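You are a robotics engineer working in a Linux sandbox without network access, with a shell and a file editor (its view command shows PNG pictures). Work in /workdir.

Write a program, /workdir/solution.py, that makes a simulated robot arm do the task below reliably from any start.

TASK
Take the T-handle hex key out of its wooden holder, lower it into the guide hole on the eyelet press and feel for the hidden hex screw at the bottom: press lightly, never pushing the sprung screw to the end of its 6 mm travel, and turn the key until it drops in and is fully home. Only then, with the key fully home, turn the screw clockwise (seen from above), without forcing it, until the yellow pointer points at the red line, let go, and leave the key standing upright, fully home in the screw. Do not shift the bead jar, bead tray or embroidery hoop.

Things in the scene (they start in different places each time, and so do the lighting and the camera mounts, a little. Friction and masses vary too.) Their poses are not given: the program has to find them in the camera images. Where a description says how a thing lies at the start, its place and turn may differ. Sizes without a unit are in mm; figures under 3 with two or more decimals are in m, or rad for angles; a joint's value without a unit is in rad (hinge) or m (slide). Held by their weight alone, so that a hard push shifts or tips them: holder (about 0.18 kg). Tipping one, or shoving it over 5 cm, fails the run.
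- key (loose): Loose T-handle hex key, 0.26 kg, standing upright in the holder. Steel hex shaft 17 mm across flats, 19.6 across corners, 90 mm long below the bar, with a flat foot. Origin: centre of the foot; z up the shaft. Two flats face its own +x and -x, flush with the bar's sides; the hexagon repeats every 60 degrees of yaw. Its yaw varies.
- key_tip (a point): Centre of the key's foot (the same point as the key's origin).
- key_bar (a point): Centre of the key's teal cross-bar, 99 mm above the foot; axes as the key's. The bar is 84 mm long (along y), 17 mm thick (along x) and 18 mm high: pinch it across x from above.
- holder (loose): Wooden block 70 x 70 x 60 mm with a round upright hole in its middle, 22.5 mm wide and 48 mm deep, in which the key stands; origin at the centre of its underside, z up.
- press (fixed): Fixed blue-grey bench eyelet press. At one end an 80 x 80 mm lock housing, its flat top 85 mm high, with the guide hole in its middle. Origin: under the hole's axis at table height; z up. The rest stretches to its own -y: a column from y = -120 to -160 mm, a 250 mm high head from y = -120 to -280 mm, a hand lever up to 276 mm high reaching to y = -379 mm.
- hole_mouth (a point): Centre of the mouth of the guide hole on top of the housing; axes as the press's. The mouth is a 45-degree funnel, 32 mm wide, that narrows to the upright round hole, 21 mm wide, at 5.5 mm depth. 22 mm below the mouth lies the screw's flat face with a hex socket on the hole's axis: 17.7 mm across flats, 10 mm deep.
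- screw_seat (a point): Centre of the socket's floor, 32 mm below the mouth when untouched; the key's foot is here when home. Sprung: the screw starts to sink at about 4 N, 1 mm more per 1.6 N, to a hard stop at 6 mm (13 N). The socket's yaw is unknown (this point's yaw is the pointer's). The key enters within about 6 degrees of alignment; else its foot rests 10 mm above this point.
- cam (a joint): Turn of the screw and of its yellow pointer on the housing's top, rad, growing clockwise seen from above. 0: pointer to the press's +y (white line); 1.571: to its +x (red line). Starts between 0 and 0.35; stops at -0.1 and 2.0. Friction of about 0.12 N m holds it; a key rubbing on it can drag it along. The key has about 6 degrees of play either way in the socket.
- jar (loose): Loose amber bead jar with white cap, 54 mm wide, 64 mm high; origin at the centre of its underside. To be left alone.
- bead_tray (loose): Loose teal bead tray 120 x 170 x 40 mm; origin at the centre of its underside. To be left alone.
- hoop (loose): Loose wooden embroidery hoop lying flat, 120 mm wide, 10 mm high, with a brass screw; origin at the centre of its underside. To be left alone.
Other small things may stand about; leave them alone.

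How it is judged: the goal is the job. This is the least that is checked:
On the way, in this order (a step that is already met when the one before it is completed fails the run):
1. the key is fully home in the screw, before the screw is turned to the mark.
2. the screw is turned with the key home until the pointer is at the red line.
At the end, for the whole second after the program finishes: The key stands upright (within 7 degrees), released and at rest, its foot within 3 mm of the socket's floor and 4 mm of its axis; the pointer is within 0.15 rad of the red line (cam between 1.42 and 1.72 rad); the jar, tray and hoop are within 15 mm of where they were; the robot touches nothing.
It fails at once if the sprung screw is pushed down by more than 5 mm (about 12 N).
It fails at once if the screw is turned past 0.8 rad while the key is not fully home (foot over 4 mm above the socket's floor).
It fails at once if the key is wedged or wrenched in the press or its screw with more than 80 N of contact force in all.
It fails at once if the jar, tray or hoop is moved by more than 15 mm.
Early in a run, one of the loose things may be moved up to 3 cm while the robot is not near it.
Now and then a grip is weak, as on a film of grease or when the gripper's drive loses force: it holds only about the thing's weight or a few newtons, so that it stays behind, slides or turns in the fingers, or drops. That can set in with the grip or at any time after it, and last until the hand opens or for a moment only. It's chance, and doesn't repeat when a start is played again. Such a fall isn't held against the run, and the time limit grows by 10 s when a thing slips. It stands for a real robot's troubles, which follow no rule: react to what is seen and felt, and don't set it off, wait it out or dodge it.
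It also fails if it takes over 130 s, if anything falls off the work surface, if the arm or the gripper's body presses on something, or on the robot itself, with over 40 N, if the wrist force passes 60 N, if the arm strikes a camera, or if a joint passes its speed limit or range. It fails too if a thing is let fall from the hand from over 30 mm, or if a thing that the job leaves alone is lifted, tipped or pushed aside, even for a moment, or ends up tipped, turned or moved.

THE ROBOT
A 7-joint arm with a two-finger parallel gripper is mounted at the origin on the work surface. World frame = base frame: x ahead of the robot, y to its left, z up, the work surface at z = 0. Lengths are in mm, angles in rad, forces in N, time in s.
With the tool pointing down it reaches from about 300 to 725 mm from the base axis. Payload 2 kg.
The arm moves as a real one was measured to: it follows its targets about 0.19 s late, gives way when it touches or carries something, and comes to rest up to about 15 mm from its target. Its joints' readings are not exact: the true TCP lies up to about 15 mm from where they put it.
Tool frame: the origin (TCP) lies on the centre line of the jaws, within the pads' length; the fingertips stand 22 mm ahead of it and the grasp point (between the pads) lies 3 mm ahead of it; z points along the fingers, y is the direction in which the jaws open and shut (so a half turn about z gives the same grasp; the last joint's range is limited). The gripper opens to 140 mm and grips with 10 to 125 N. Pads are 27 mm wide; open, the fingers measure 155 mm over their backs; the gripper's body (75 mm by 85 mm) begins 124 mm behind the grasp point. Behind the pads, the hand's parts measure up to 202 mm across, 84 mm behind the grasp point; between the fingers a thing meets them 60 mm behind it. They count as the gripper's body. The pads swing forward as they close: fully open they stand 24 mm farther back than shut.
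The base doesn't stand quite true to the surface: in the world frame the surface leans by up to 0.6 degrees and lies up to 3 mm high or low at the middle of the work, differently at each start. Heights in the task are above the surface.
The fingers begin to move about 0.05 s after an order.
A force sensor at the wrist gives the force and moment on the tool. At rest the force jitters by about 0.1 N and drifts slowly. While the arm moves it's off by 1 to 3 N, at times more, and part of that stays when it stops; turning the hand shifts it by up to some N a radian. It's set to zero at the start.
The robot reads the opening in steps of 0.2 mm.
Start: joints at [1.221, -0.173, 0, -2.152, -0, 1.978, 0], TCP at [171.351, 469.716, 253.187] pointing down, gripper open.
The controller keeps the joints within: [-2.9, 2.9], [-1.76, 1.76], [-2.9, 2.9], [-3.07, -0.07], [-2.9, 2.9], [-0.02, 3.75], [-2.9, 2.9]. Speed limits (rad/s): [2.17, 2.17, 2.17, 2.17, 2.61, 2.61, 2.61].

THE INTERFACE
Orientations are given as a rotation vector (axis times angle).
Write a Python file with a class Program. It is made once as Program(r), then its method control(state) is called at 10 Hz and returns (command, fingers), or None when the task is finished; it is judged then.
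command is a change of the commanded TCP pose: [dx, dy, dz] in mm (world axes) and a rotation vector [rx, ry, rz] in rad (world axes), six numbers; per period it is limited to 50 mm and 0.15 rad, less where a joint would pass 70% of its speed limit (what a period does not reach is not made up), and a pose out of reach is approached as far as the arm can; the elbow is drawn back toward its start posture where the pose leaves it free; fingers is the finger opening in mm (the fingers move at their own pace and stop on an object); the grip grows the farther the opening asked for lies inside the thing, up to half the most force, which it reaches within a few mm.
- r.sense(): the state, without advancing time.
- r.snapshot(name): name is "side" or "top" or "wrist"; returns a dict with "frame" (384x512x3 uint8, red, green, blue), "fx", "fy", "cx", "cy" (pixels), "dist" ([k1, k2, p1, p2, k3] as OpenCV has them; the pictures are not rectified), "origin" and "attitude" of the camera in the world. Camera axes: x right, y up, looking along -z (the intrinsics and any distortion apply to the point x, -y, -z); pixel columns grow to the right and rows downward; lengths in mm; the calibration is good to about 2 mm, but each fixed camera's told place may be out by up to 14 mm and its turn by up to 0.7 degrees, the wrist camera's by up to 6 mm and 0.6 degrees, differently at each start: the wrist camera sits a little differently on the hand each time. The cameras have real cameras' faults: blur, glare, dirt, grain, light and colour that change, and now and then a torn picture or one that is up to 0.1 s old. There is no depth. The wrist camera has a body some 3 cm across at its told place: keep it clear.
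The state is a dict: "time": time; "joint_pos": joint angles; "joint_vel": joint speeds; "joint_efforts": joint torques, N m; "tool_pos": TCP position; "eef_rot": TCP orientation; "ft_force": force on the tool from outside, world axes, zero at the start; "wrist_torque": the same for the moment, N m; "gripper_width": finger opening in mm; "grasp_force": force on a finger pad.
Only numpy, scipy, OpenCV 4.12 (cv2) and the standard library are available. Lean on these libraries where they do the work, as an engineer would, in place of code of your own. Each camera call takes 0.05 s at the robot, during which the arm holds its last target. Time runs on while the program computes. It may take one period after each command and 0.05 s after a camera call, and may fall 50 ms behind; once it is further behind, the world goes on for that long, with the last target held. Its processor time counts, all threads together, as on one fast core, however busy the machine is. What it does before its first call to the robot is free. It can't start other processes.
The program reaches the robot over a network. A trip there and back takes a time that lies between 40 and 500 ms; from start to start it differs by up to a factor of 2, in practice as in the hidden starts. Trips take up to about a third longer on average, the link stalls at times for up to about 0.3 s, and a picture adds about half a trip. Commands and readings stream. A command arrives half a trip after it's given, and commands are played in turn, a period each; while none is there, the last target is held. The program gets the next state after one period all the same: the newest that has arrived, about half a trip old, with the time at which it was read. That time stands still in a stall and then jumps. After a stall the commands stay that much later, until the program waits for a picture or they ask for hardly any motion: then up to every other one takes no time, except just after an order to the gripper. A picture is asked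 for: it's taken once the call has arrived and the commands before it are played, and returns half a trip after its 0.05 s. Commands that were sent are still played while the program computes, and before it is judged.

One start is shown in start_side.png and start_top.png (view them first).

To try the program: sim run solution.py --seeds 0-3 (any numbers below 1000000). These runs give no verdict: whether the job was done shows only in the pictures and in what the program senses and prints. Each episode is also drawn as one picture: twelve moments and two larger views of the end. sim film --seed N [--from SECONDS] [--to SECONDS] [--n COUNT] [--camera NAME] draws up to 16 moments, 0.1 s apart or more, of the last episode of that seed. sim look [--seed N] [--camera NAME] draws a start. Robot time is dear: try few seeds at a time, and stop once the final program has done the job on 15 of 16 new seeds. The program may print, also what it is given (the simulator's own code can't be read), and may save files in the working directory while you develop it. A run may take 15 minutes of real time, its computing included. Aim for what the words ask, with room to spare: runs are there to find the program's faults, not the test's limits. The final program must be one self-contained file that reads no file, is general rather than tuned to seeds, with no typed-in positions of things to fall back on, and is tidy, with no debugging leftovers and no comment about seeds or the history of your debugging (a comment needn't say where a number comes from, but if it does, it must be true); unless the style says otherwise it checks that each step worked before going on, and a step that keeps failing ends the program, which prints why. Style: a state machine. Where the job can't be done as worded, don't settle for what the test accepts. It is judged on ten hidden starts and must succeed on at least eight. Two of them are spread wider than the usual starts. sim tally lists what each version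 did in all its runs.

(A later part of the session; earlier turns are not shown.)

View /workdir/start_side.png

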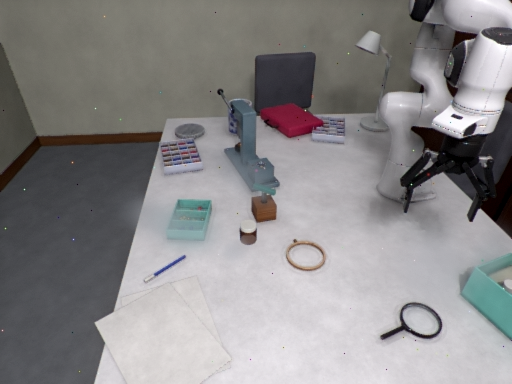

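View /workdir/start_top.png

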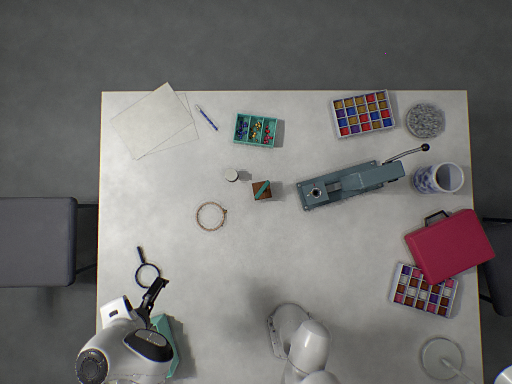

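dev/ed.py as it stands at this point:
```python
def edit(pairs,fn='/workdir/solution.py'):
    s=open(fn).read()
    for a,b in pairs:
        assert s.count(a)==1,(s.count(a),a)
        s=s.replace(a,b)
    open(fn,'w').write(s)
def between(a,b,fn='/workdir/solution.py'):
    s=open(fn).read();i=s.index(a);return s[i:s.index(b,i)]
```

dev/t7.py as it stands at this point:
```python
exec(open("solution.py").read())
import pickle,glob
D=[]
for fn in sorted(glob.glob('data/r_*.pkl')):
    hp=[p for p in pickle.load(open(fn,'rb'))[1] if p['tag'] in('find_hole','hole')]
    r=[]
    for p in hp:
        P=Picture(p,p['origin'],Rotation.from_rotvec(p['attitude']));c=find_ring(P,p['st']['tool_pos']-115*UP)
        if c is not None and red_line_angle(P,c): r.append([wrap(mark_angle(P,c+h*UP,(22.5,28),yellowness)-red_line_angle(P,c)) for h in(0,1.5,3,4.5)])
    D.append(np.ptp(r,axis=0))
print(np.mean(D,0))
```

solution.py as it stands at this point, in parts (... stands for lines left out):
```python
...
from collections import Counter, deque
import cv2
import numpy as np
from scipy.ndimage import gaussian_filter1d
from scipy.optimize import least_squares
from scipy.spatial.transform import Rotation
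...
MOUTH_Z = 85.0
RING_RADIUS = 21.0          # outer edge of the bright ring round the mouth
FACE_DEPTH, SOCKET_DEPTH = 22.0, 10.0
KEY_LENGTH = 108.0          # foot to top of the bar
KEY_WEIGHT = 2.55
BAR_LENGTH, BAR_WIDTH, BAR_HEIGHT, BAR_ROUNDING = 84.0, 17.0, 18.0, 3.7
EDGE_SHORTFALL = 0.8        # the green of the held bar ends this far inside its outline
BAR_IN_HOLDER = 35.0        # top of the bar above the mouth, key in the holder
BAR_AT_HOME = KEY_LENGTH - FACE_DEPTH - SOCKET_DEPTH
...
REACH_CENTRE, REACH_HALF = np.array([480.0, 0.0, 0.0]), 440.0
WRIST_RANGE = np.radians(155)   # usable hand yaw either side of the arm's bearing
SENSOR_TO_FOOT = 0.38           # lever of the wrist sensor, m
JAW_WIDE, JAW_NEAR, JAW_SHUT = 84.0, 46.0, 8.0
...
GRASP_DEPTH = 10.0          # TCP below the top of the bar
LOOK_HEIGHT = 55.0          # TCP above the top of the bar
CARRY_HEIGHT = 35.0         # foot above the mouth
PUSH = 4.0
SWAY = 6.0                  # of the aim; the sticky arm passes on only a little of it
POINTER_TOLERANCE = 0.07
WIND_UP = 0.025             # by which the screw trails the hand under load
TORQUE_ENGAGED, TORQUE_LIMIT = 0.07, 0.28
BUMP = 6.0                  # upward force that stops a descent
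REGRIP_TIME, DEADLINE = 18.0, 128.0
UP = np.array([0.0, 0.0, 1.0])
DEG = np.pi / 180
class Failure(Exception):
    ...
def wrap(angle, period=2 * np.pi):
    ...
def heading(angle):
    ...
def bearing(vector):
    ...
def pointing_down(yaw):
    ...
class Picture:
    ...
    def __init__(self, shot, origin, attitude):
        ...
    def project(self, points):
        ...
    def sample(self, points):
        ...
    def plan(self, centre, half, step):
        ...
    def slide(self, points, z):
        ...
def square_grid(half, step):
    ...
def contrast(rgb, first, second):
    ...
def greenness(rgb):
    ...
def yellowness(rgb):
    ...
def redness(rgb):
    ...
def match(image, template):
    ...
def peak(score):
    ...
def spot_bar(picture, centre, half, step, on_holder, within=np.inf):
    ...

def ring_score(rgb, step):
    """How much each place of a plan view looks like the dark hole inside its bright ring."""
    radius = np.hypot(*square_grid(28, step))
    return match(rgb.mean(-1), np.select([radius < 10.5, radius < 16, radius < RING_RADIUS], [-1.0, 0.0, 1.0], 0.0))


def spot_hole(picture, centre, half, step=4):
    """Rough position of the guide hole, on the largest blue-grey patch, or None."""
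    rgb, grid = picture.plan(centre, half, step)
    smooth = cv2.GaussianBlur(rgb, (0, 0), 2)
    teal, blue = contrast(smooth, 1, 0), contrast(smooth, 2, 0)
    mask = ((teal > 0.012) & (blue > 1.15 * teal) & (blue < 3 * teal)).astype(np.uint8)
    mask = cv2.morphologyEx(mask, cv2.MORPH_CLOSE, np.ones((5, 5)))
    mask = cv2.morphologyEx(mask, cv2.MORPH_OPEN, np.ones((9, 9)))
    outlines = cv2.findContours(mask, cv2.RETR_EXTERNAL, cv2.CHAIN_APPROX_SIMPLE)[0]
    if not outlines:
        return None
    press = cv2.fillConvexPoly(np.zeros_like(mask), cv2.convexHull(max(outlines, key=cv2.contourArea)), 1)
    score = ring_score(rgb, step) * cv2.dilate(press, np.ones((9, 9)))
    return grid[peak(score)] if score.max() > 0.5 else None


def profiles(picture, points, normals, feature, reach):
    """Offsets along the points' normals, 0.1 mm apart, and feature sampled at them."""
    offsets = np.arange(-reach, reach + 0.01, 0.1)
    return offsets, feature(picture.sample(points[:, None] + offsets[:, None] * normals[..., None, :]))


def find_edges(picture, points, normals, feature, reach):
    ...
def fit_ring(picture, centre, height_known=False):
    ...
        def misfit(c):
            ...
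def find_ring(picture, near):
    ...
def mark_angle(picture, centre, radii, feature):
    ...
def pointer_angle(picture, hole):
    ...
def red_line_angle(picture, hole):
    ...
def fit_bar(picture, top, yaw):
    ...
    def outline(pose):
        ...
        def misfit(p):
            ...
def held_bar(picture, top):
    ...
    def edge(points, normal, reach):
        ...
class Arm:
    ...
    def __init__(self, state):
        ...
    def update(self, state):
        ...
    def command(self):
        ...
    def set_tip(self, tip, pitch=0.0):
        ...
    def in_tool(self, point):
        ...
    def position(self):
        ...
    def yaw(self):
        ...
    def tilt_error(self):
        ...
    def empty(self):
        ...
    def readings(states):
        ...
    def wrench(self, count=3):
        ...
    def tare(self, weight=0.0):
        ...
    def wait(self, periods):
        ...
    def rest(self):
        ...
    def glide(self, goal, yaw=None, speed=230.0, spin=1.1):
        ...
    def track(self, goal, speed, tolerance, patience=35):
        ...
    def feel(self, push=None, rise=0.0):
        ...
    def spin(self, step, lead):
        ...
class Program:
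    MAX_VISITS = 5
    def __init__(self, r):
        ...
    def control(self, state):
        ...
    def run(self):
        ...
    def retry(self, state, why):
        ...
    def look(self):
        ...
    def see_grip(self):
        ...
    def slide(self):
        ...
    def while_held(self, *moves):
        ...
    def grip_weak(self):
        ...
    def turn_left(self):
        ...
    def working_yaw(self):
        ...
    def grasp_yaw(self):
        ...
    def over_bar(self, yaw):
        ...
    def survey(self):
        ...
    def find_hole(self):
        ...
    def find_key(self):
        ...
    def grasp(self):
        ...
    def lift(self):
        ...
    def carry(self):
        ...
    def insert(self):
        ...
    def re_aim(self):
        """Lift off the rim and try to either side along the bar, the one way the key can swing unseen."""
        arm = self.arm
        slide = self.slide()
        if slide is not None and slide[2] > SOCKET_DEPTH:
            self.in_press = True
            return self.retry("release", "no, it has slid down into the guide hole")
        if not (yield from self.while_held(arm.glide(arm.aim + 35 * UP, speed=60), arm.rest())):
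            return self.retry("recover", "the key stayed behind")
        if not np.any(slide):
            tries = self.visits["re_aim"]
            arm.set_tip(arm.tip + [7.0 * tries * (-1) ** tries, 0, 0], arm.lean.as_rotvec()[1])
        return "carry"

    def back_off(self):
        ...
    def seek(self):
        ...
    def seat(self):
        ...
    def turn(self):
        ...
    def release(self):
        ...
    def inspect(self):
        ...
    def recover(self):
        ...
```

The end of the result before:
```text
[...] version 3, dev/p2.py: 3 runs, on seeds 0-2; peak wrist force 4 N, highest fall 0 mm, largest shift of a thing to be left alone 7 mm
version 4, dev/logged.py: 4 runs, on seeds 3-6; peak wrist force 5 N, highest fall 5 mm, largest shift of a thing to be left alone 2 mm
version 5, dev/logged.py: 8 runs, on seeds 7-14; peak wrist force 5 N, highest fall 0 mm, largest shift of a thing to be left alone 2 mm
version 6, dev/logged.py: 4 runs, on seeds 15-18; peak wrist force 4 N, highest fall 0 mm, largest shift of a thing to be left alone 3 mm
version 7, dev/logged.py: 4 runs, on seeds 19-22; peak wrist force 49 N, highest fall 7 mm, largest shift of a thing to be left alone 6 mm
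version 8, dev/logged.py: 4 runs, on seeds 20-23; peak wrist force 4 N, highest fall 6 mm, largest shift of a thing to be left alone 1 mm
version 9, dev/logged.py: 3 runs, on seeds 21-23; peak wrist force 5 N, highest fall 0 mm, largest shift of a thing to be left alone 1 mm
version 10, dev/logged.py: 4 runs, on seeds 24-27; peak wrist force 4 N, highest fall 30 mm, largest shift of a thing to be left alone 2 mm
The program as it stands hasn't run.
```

```bash
cd /workdir && sim run solution.py --seeds 100-103
```

```text
seed 100: ran (71.81 s)
  peaks (forces smoothed over 0.04 s; joint_speed as a share of its limit): {'wrist_N': 2.87, 'joint_speed': 0.38}
  printed:
    Pointer +0.011 rad short of the red line; key leaning 0.3 degrees, seen -0.0 mm from home.
    Done: the key is home and the pointer is at the red line.
seed 101: ran (71.57 s)
  peaks (forces smoothed over 0.04 s; joint_speed as a share of its limit): {'wrist_N': 3.39, 'joint_speed': 0.37}
  printed:
    Pointer -0.009 rad short of the red line; key leaning 0.7 degrees, seen -3.0 mm from home.
    Done: the key is home and the pointer is at the red line.
seed 102: ran (66.26 s)
  peaks (forces smoothed over 0.04 s; joint_speed as a share of its limit): {'wrist_N': 3.29, 'joint_speed': 0.36}
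  printed:
    Pointer -0.008 rad short of the red line; key leaning 0.4 degrees, seen +0.9 mm from home.
    Done: the key is home and the pointer is at the red line.
seed 103: ran (74.24 s)
  peaks (forces smoothed over 0.04 s; joint_speed as a share of its limit): {'wrist_N': 3.39, 'joint_speed': 0.35}
  printed:
    15 s, find_key: the key needs a better look; going to 'find_key'.
    Pointer -0.007 rad short of the red line; key leaning 0.6 degrees, seen +0.0 mm from home.
    Done: the key is home and the pointer is at the red line.
seed 100 drawn, picture: /workdir/pics/film_41_100.png
seed 101 drawn, picture: /workdir/pics/film_41_101.png
seed 102 drawn, picture: /workdir/pics/film_41_102.png
seed 103 drawn, picture: /workdir/pics/film_41_103.png
4 run
```

View /workdir/pics/film_41_101.png

```bash
cd /workdir && sim run solution.py --seeds 104-107
```

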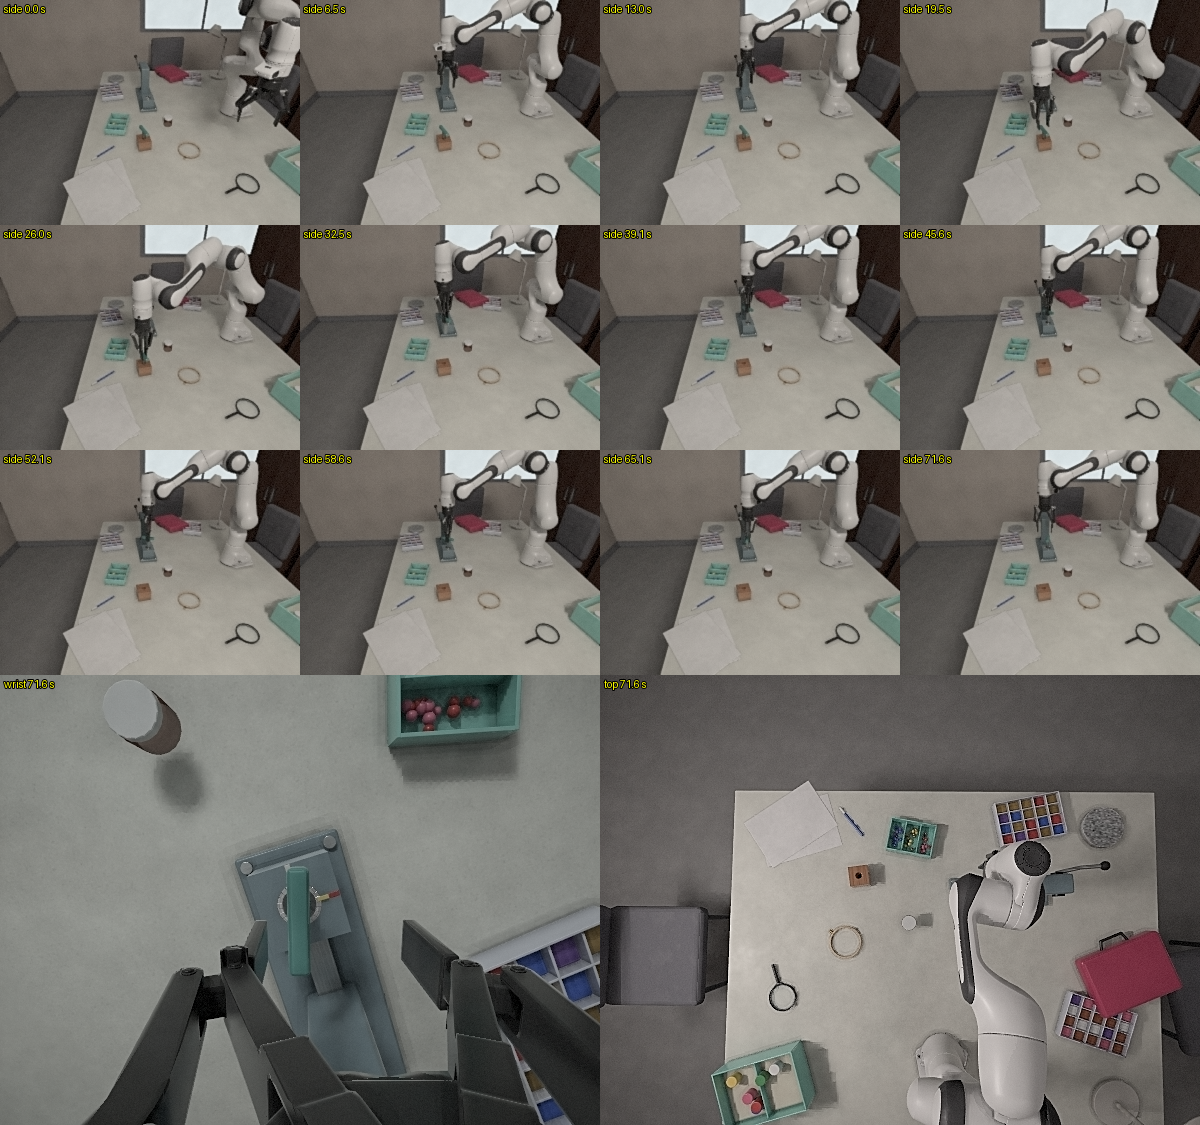

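```text
seed 104: ran (72.1 s)
  peaks (forces smoothed over 0.04 s; joint_speed as a share of its limit): {'wrist_N': 4.39, 'joint_speed': 0.36}
  printed:
    Pointer +0.001 rad short of the red line; key leaning 0.4 degrees, seen -0.2 mm from home.
    Done: the key is home and the pointer is at the red line.
seed 105: ran (88.22 s)
  peaks (forces smoothed over 0.04 s; joint_speed as a share of its limit): {'wrist_N': 4.98, 'joint_speed': 0.38}
  printed:
    1 s, survey: the press or the key is not seen; going to 'survey'.
    2 s, survey: the press or the key is not seen; going to 'survey'.
    17 s, find_key: the key needs a better look; going to 'find_key'.
    Pointer -0.001 rad short of the red line; key leaning 0.3 degrees, seen +0.3 mm from home.
    Done: the key is home and the pointer is at the red line.
seed 106: ran (64.61 s)
  peaks (forces smoothed over 0.04 s; joint_speed as a share of its limit): {'wrist_N': 3.59, 'joint_speed': 0.38}
  printed:
    Pointer +0.011 rad short of the red line; key leaning 0.3 degrees, seen +0.1 mm from home.
    Done: the key is home and the pointer is at the red line.
seed 107: ran (60.94 s)
  peaks (forces smoothed over 0.04 s; joint_speed as a share of its limit): {'wrist_N': 3.98, 'joint_speed': 0.37}
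  printed:
    Pointer -0.000 rad short of the red line; key leaning 0.6 degrees, seen +3.8 mm from home.
    Done: the key is home and the pointer is at the red line.
seed 104 drawn, picture: /workdir/pics/film_45_104.png
seed 105 drawn, picture: /workdir/pics/film_45_105.png
seed 106 drawn, picture: /workdir/pics/film_45_106.png
seed 107 drawn, picture: /workdir/pics/film_45_107.png
4 run
```

```bash
cd /workdir && cat > dev/ptop.py <<'E'
import pickle
class Program:
    def __init__(s,r): s.r=r; s.p=[]
    def control(s,st):
        s.p.append(s.r.snapshot('top'))
        if len(s.p)>=5:
            pickle.dump(s.p,open('/workdir/data/top105.pkl','wb')); return None
        return [0]*6,140
E
sim run dev/ptop.py --seeds 105; ls dev data | head -120; cat dev/t1.py dev/t2.py 2>/dev/null | head -80
```

View /workdir/pics/film_45_105.png

```text
seed 105: ran (4.73 s)
  peaks (forces smoothed over 0.04 s; joint_speed as a share of its limit): {'wrist_N': 0.07, 'joint_speed': 0.0}
seed 105 drawn, picture: /workdir/pics/film_46_105.png
1 run
data:
p1.pkl
plan_0
plan_1
plan_2
plan_3
r_10102750.pkl
r_10604623.pkl
r_10894549.pkl
r_11089053.pkl
r_11170599.pkl
r_11698527.pkl
r_11811345.pkl
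r_1216882.pkl
r_1279801.pkl
r_13220154.pkl
r_13921599.pkl
r_13935813.pkl
r_14465528.pkl
r_14686233.pkl
r_15941986.pkl
r_1725637.pkl
r_1772527.pkl
r_2611252.pkl
r_3241597.pkl
r_3317697.pkl
r_3491766.pkl
r_4425031.pkl
r_49080.pkl
r_5031190.pkl
r_52254.pkl
r_5992663.pkl
r_6038594.pkl
r_7053321.pkl
r_7343508.pkl
r_8260933.pkl
r_8620811.pkl
r_8961924.pkl
r_8973132.pkl
r_9717323.pkl
s_349644204.pkl
s_759707904.pkl
top
top105.pkl

dev:
base.py
bias.py
ctl.py
ed.py
exp1.py
go.sh
harness.py
inj1.py
inject.py
lg.py
logged.py
p0.py
p1.py
p1b.py
p2.py
ptop.py
show.py
sk.py
t1.py
t2.py
t3.py
t4.py
t5.py
t6.py
t7.py
vis.py
wedge.py
exec(open('dev/vis.py').read())
np.set_printoptions(precision=2,suppress=True)
import pickle,glob,time
pics=pickle.load(open('data/p1.pkl','rb'))[1];shot=pics[0]
rows=[]
for i in range(48):
    shot['frame']=cv2.imread(f'data/top/{i}.png')[...,::-1].copy()
    t=time.time()
    P=Picture(shot)
    s,k,yaw=spot_bar(P,np.array([480,0,105.]),440,4,True)
    h=spot_press(P,np.array([480,0,85.]),440);t=time.time()-t
    print(i,'%.2f'%s,k,round(np.degrees(yaw)),h,'%.2f %.2f'%(spot_press.dbg[1],t))
    im=shot['frame'][...,::-1].copy()
    cv2.circle(im,P.project(h).round().astype(int),9,(0,0,255));cv2.line(im,P.project(k-50*heading(yaw)).round().astype(int),P.project(k+50*heading(yaw)).round().astype(int),(255,0,255))
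    rows.append(im[90:270,190:446])
cv2.imwrite('m1.png',np.vstack([np.hstack(rows[i*6:i*6+6]) for i in range(8)]))
for p in pics[1:4]:
    P=Picture(p);t=time.time();s,k,yaw=spot_bar(P,np.array([540,190,120.]),70,2,True);print(s,k,yaw,fit_bar(P,k,yaw),time.time()-t)
for p in pics[1:]:
    P=Picture(p);t=time.time();rgb,g=P.plan(np.array([580,5,85.]),70,1.5);sc=ring_score(rgb,1.5);c,q=fit_ring(P,g[peak(sc)]);print(sc.max(),g[peak(sc)],c,q,pointer_angle(P,c),mark_angle.dbg,red_line_angle(P,c),mark_angle.dbg,time.time()-t)
src=open('dev/vis.py').read()
import pickle
for name,feat in [('lin','lambda c:c[...,1]-c[...,0]'),('gb','lambda c:(2*c[...,1]-c[...,0]-c[...,2])/(c.sum(-1)+.2)'),('ratio','tealness')]:
  exec(src.replace('*outline(pose), tealness','*outline(pose), '+feat))
  np.set_printoptions(precision=2,suppress=True)
  print(name);ims=[]
  for fn,b,y,hz,b2,y2 in [('9717323',[542,178,128],1.43,98.3,[577,-9,170],-1.5),('11698527',[409,186,124],1.07,91.3,[595,77,165],-1.39),('3241597',[562,169,122],1.82,88.8,[567,-123,160],-1.6)]:
    pics=pickle.load(open(f'data/r_{fn}.pkl','rb'))[1]
    for p in [p for p in pics if p['tag'] in('key','open')]:
        P=Picture(p,Rotation.from_rotvec(p['st']['eef_rot']).apply(p['mount']));r=fit_bar(P,np.array(b if p['tag']=='key' else b2,float),y if p['tag']=='key' else y2);print('  ',r[0]-[0,0,hz],'%.3f %.2f'%r[1:],'%.2f'%fit_bar.dbg[0][4])
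        c=P.project(r[0]).astype(int)-[16,62];im=cv2.resize(np.clip(P.rgb[c[1]:c[1]+124,c[0]:c[0]+32,::-1]*200,0,255).astype(np.uint8),None,fx=6,fy=6,interpolation=cv2.INTER_CUBIC)
        for pts,col in zip(fit_bar.dbg[1:],[(0,0,255),(255,0,0)]):
            for q in P.project(pts): cv2.circle(im,((q-c+.5)*6).astype(int),1,col,-1)
        ims.append(im)
cv2.imwrite('m1.png',np.hstack(ims))
```

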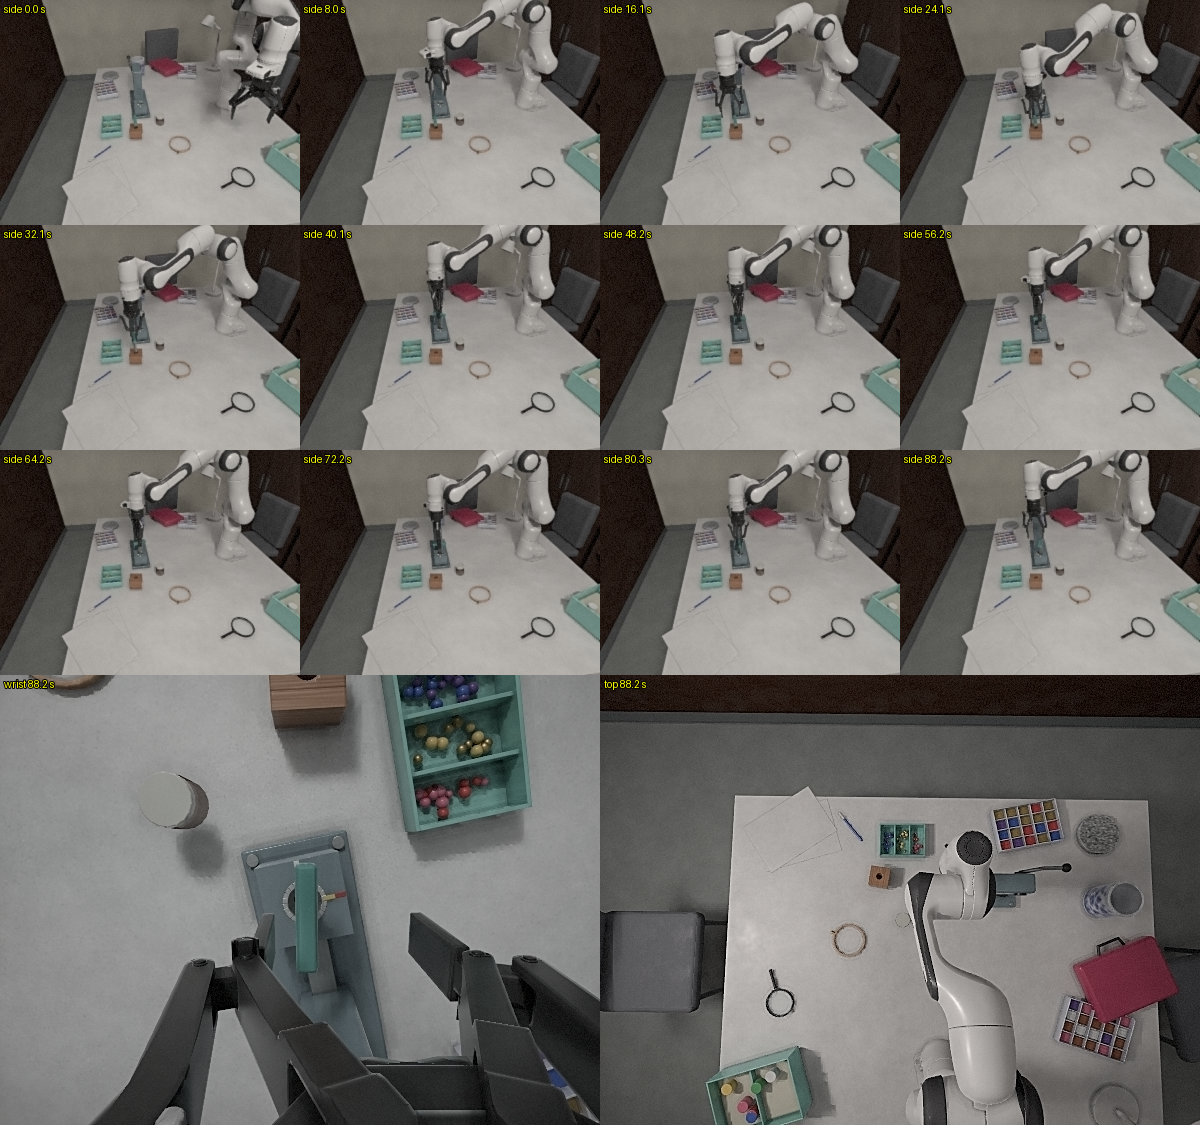

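```bash
cd /workdir && cat > dev/t8.py <<'E'
import sys,pickle,glob
sys.path.insert(0,'.')
from solution import *
np.set_printoptions(precision=2,suppress=True)
ims=[]
for shot in pickle.load(open('data/top105.pkl','rb')):
    P=Picture(shot,shot['origin'],Rotation.from_rotvec(shot['attitude']))
    print(spot_hole(P,REACH_CENTRE+MOUTH_Z*UP,REACH_HALF),spot_bar(P,REACH_CENTRE+(MOUTH_Z+20)*UP,REACH_HALF,4,True))
    rgb,grid=P.plan(REACH_CENTRE+MOUTH_Z*UP,REACH_HALF,4)
    smooth = cv2.GaussianBlur(rgb, (0, 0), 2)
    teal, blue = contrast(smooth, 1, 0), contrast(smooth, 2, 0)
    mask = ((teal > 0.012) & (blue > 1.15 * teal) & (blue < 3 * teal)).astype(np.uint8)
    m2 = cv2.morphologyEx(cv2.morphologyEx(mask, cv2.MORPH_CLOSE, np.ones((5, 5))), cv2.MORPH_OPEN, np.ones((9, 9)))
    sc=ring_score(rgb,4); print(sc.max(),grid[peak(sc)])
    g=lambda a:cv2.cvtColor(np.clip(a*255,0,255).astype(np.uint8),cv2.COLOR_GRAY2BGR)
    ims.append(np.vstack([np.clip(rgb[...,::-1]*220,0,255).astype(np.uint8),g(mask*.4+m2*.6),g(sc)]))
cv2.imwrite('m1.png',cv2.resize(np.hstack(ims),None,fx=1.6,fy=1.6))
E
python3 dev/t8.py
```

View /workdir/m1.png

```text
None (array([668., 244., 105.]), np.float64(1.5707963267948966))
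0.7840225 [620.  40.  85.]
None (array([668., 244., 105.]), np.float64(1.5707963267948966))
0.78534055 [620.  40.  85.]
None (array([668., 244., 105.]), np.float64(1.5707963267948966))
0.78685236 [620.  40.  85.]
[620.  40.  85.] (array([668., 244., 105.]), np.float64(1.5707963267948966))
0.7846627 [620.  40.  85.]
[620.  40.  85.] (array([668., 244., 105.]), np.float64(1.5707963267948966))
0.78514516 [620.  40.  85.]
```

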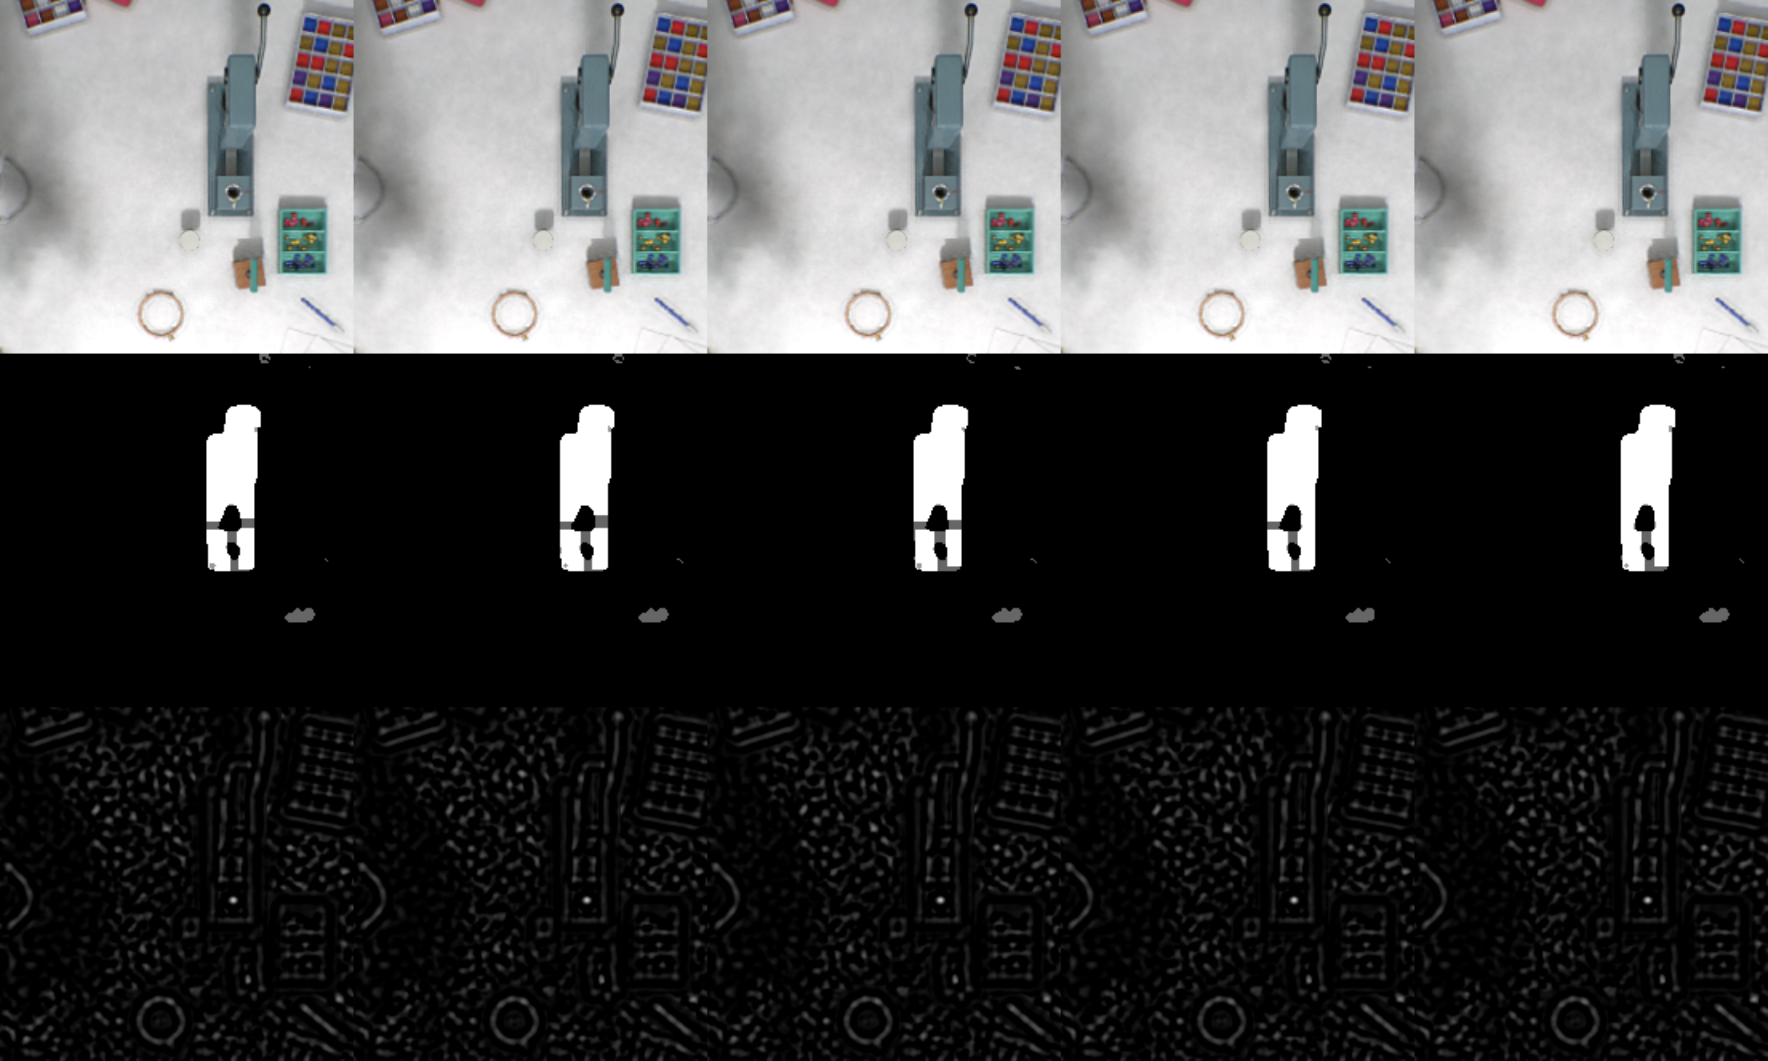

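```bash
cd /workdir && cp solution.py dev/before.py && python3 - <<'E'
import sys; sys.path.insert(0,'dev')
from ed import edit,between
edit([(between('def spot_hole','def profiles'),'''def spot_hole(picture, centre, half, step=4):
    """Rough position of the guide hole, the best ring with blue-grey about it, or None."""
    rgb, grid = picture.plan(centre, half, step)
    smooth = cv2.GaussianBlur(rgb, (0, 0), 2)
    teal, blue = contrast(smooth, 1, 0), contrast(smooth, 2, 0)
    blue_grey = (teal > 0.012) & (blue > 1.15 * teal) & (blue < 3 * teal)
    on_press = cv2.blur(blue_grey.astype(np.float32), (100 // step, 100 // step)) > 0.3
    score = ring_score(rgb, step) * on_press
    return grid[peak(score)] if score.max() > 0.5 else None


''')])
E
for s in $(seq 200 239); do [ -f data/top/$s.png ] || { f=$(sim look --seed $s --camera top | grep -o '/[^ ]*png' | head -1); cp $f data/top/$s.png; }; done
cat > dev/t8.py <<'E'
import sys,pickle,glob
sys.path.insert(0,'.');sys.path.insert(0,'dev')
from solution import *
import before
np.set_printoptions(precision=2,suppress=True)
shots=[('105',s) for s in pickle.load(open('data/top105.pkl','rb'))]
for f in glob.glob('data/r_*.pkl'):
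    shots+=[(f[5:],p) for p in pickle.load(open(f,'rb'))[1][:1] if p.get('name')=='top']
for f in sorted(glob.glob('data/top/*.png')):
    shots.append((f,dict(shots[0][1],frame=cv2.imread(f)[...,::-1].copy())))
R=[];ims=[]
for n,shot in shots:
    P=Picture(shot,shot['origin'],Rotation.from_rotvec(shot['attitude']))
    a=(P,REACH_CENTRE+MOUTH_Z*UP,REACH_HALF);h,o=spot_hole(*a),before.spot_hole(*a)
    b=spot_bar(P,REACH_CENTRE+(MOUTH_Z+20)*UP,REACH_HALF,4,True)
    rgb,grid=P.plan(a[1],a[2],4);smooth=cv2.GaussianBlur(rgb,(0,0),2)
    teal, blue = contrast(smooth, 1, 0), contrast(smooth, 2, 0)
    d=cv2.blur(((teal > 0.012) & (blue > 1.15 * teal) & (blue < 3 * teal)).astype(np.float32),(25,25))
    sc=ring_score(rgb,4)*(d>.3);k=peak(sc);far=np.linalg.norm(grid-grid[k],axis=-1)>20
    R.append((sc.max(),sc[far].max(),d[k]))
    if h is None or o is None or np.abs(h-o).max()>0 or b is None or sc.max()<.62 or d[k]<.5: print(n,h,o,b,np.array(R[-1]))
    if '/2' in n and len(n)==16 and b is not None and h is not None:
        im=shot['frame'][...,::-1].copy();cv2.circle(im,P.project(h).round().astype(int),9,(0,0,255));cv2.line(im,P.project(b[0]-50*heading(b[1])).round().astype(int),P.project(b[0]+50*heading(b[1])).round().astype(int),(255,0,255));ims.append(im[90:270,190:446])
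R=np.array(R);print(len(R),R.min(0),np.median(R,0),R.max(0))
while len(ims)%6: ims.append(ims[0]*0)
cv2.imwrite('m1.png',np.vstack([np.hstack(ims[i:i+6]) for i in range(0,len(ims),6)]))
E
python3 dev/t8.py
```

View /workdir/m1.png

```text
105 [620.  40.  85.] None (array([668., 244., 105.]), np.float64(1.5707963267948966)) [0.78 0.34 0.82]
105 [620.  40.  85.] None (array([668., 244., 105.]), np.float64(1.5707963267948966)) [0.79 0.34 0.82]
105 [620.  40.  85.] None (array([668., 244., 105.]), np.float64(1.5707963267948966)) [0.79 0.34 0.81]
127 [0.69 0.28 0.76] [0.81 0.38 0.93] [0.9  0.51 1.  ]
```

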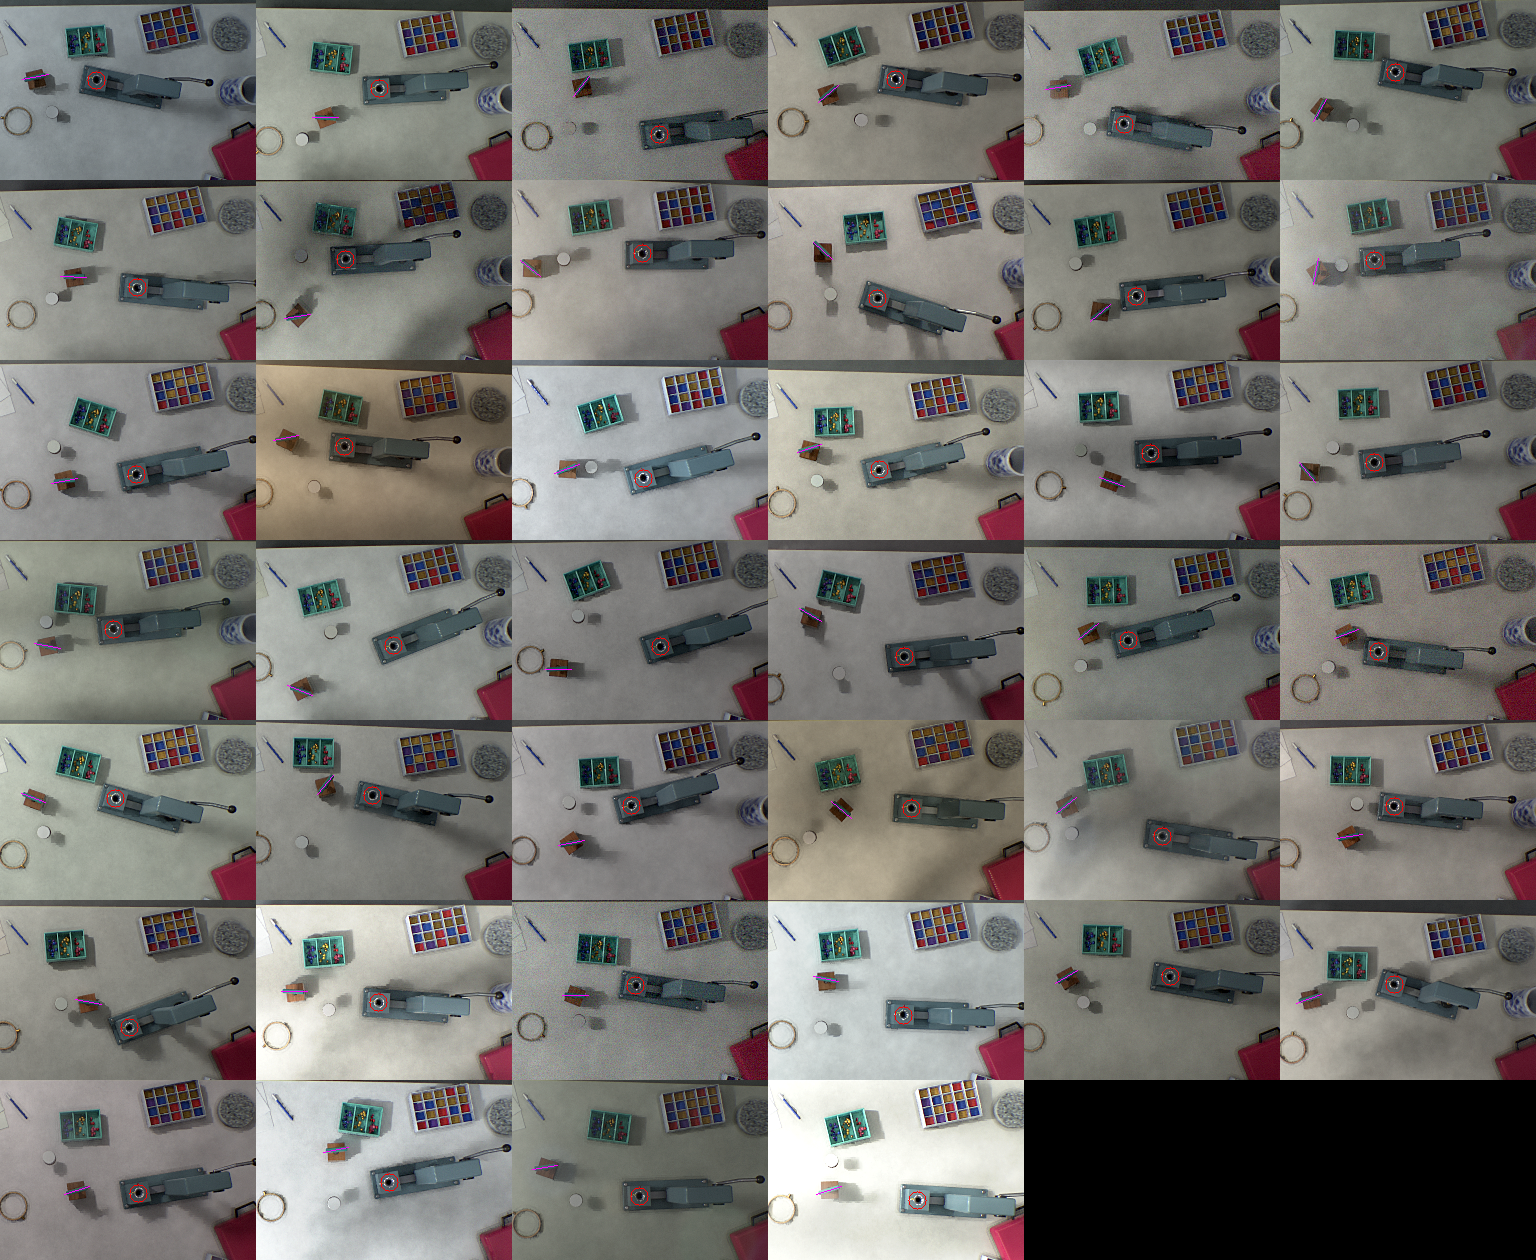

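```bash
cd /workdir && sed -i 's/"no, it has slid down into the guide hole"/"the key has slid down into the guide hole"/' solution.py && md5sum solution.py && sim run solution.py --seeds 300-303
```

```text
138177ccfd4f8a858354ef8dc6d41afe  solution.py
seed 300: ran (65.56 s)
  peaks (forces smoothed over 0.04 s; joint_speed as a share of its limit): {'wrist_N': 3.81, 'joint_speed': 0.36}
  printed:
    Pointer +0.003 rad short of the red line; key leaning 0.9 degrees, seen +1.5 mm from home.
    Done: the key is home and the pointer is at the red line.
seed 301: ran (65.37 s)
  peaks (forces smoothed over 0.04 s; joint_speed as a share of its limit): {'wrist_N': 3.57, 'joint_speed': 0.4}
  printed:
    Pointer -0.008 rad short of the red line; key leaning 0.6 degrees, seen -0.3 mm from home.
    Done: the key is home and the pointer is at the red line.
seed 302: ran (68.61 s)
  peaks (forces smoothed over 0.04 s; joint_speed as a share of its limit): {'wrist_N': 2.77, 'joint_speed': 0.37}
  printed:
    Pointer -0.007 rad short of the red line; key leaning 0.8 degrees, seen -2.0 mm from home.
    Done: the key is home and the pointer is at the red line.
seed 303: ran (70.25 s)
  peaks (forces smoothed over 0.04 s; joint_speed as a share of its limit): {'wrist_N': 3.27, 'joint_speed': 0.37}
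  printed:
    Pointer -0.004 rad short of the red line; key leaning 0.3 degrees, seen -0.9 mm from home.
    Done: the key is home and the pointer is at the red line.
seed 300 drawn, picture: /workdir/pics/film_50_300.png
seed 301 drawn, picture: /workdir/pics/film_50_301.png
seed 302 drawn, picture: /workdir/pics/film_50_302.png
seed 303 drawn, picture: /workdir/pics/film_50_303.png
4 run
```

```bash
cd /workdir && sim run solution.py --seeds 304-307 | grep -v drawn
```

```text
seed 304: ran (70.15 s)
  peaks (forces smoothed over 0.04 s; joint_speed as a share of its limit): {'wrist_N': 3.11, 'joint_speed': 0.36}
  printed:
    Pointer -0.024 rad short of the red line; key leaning 0.8 degrees, seen +4.1 mm from home.
    Done: the key is home and the pointer is at the red line.
seed 305: ran (68.36 s)
  peaks (forces smoothed over 0.04 s; joint_speed as a share of its limit): {'wrist_N': 3.7, 'joint_speed': 0.36}
  printed:
    17 s, find_key: the key needs a better look; going to 'find_key'.
    Pointer -0.002 rad short of the red line; key leaning 0.6 degrees, seen -3.4 mm from home.
    Done: the key is home and the pointer is at the red line.
seed 306: ran (83.73 s)
  peaks (forces smoothed over 0.04 s; joint_speed as a share of its limit): {'wrist_N': 5.48, 'joint_speed': 0.37}
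  printed:
    52 s, insert: the key went straight in, so the face is not yet felt; going to 'back_off'.
    Pointer -0.004 rad short of the red line; key leaning 0.1 degrees, seen -1.1 mm from home.
    Done: the key is home and the pointer is at the red line.
seed 307: ran (74.51 s)
  peaks (forces smoothed over 0.04 s; joint_speed as a share of its limit): {'wrist_N': 3.44, 'joint_speed': 0.36}
  printed:
    14 s, find_key: the key needs a better look; going to 'find_key'.
    Pointer +0.005 rad short of the red line; key leaning 0.2 degrees, seen +1.6 mm from home.
    Done: the key is home and the pointer is at the red line.
4 run
```

```bash
cd /workdir && sim run solution.py --seeds 308-311 | grep -v drawn
```

```text
seed 308: ran (75.02 s)
  peaks (forces smoothed over 0.04 s; joint_speed as a share of its limit): {'wrist_N': 3.57, 'joint_speed': 0.36}
  printed:
    Pointer -0.045 rad short of the red line; key leaning 0.4 degrees, seen +2.6 mm from home.
    Done: the key is home and the pointer is at the red line.
seed 309: ran (61.68 s)
  peaks (forces smoothed over 0.04 s; joint_speed as a share of its limit): {'wrist_N': 3.8, 'joint_speed': 0.4}
  printed:
    Pointer -0.011 rad short of the red line; key leaning 0.3 degrees, seen -0.2 mm from home.
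    Done: the key is home and the pointer is at the red line.
seed 310: ran (85.64 s)
  peaks (forces smoothed over 0.04 s; joint_speed as a share of its limit): {'wrist_N': 3.0, 'joint_speed': 0.37}
  printed:
    41 s, insert: the key needs a new grip; going to 'release'.
    Pointer +1.476 rad short of the red line; key leaning 6.7 degrees, seen +0.1 mm from home.
    45 s, inspect: the key is not home; going to 'grasp'.
    Pointer -0.001 rad short of the red line; key leaning 0.5 degrees, seen -1.4 mm from home.
    Done: the key is home and the pointer is at the red line.
seed 311: ran (63.41 s)
  peaks (forces smoothed over 0.04 s; joint_speed as a share of its limit): {'wrist_N': 3.31, 'joint_speed': 0.35}
  printed:
    Pointer -0.004 rad short of the red line; key leaning 0.4 degrees, seen +0.1 mm from home.
    Done: the key is home and the pointer is at the red line.
4 run
```

```bash
cd /workdir && sim run solution.py --seeds 312-315 | grep -v drawn; sim tally | tail -5; md5sum solution.py; python3 - <<'E'
import cv2,glob,numpy as np
ims=[]
for s in range(300,316):
    im=cv2.imread(glob.glob(f'/workdir/pics/film_*_{s}.png')[-1])
    c=cv2.resize(im[675+110:675+350,170:430],None,fx=1.5,fy=1.5,interpolation=cv2.INTER_CUBIC);cv2.putText(c,str(s),(5,22),0,.7,(0,0,255),2);ims.append(c)
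cv2.imwrite('/workdir/m1.png',np.vstack([np.hstack(ims[i:i+4]) for i in range(0,16,4)]))
E
```

View /workdir/m1.png

```text
seed 312: ran (64.4 s)
  peaks (forces smoothed over 0.04 s; joint_speed as a share of its limit): {'wrist_N': 4.09, 'joint_speed': 0.37}
  printed:
    Pointer -0.001 rad short of the red line; key leaning 0.9 degrees, seen +1.5 mm from home.
    Done: the key is home and the pointer is at the red line.
seed 313: ran (63.57 s)
  peaks (forces smoothed over 0.04 s; joint_speed as a share of its limit): {'wrist_N': 4.13, 'joint_speed': 0.34}
  printed:
    Pointer -0.003 rad short of the red line; key leaning 0.5 degrees, seen +1.5 mm from home.
    Done: the key is home and the pointer is at the red line.
seed 314: ran (71.91 s)
  peaks (forces smoothed over 0.04 s; joint_speed as a share of its limit): {'wrist_N': 4.07, 'joint_speed': 0.39}
  printed:
    42 s, insert: the key went straight in, so the face is not yet felt; going to 'back_off'.
    Pointer -0.022 rad short of the red line; key leaning 0.3 degrees, seen -0.5 mm from home.
    Done: the key is home and the pointer is at the red line.
seed 315: ran (112.13 s)
  peaks (forces smoothed over 0.04 s; joint_speed as a share of its limit): {'wrist_N': 4.84, 'joint_speed': 0.36}
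  printed:
    67 s, seek: the key did not drop; going to 'back_off'.
    Pointer -0.003 rad short of the red line; key leaning 0.1 degrees, seen -1.9 mm from home.
    Done: the key is home and the pointer is at the red line.
4 run
version 9, dev/logged.py: 3 runs, on seeds 21-23; peak wrist force 5 N, highest fall 0 mm, largest shift of a thing to be left alone 1 mm
version 10, dev/logged.py: 4 runs, on seeds 24-27; peak wrist force 4 N, highest fall 30 mm, largest shift of a thing to be left alone 2 mm
version 11, solution.py: 8 runs, on seeds 100-107; peak wrist force 5 N, highest fall 0 mm, largest shift of a thing to be left alone 2 mm
version 12, dev/ptop.py: 1 runs, on seeds 105; peak wrist force 0 N, highest fall 0 mm, largest shift of a thing to be left alone 0 mm
version 13, solution.py as it stands: 16 runs, on seeds 300-315; peak wrist force 6 N, highest fall 0 mm, largest shift of a thing to be left alone 3 mm
138177ccfd4f8a858354ef8dc6d41afe  solution.py
```

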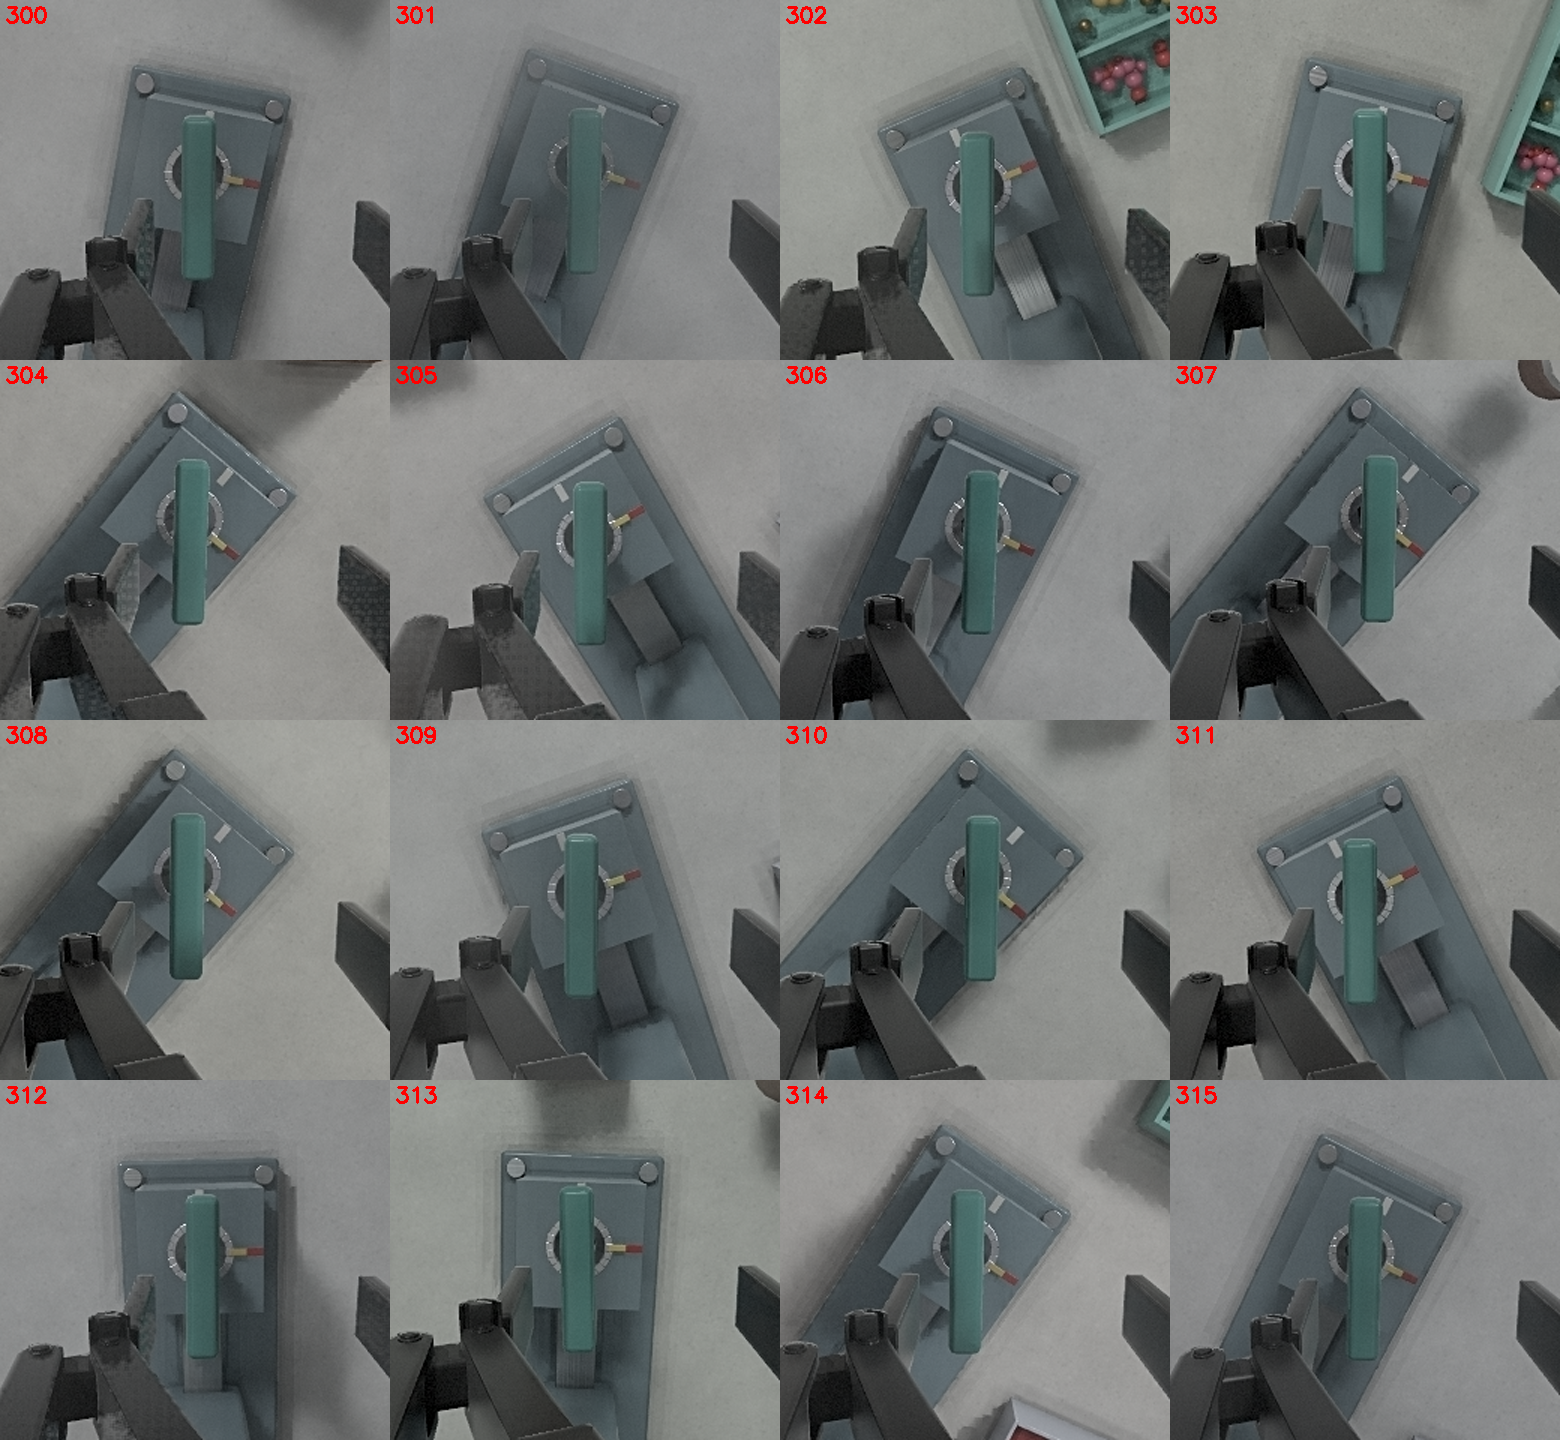

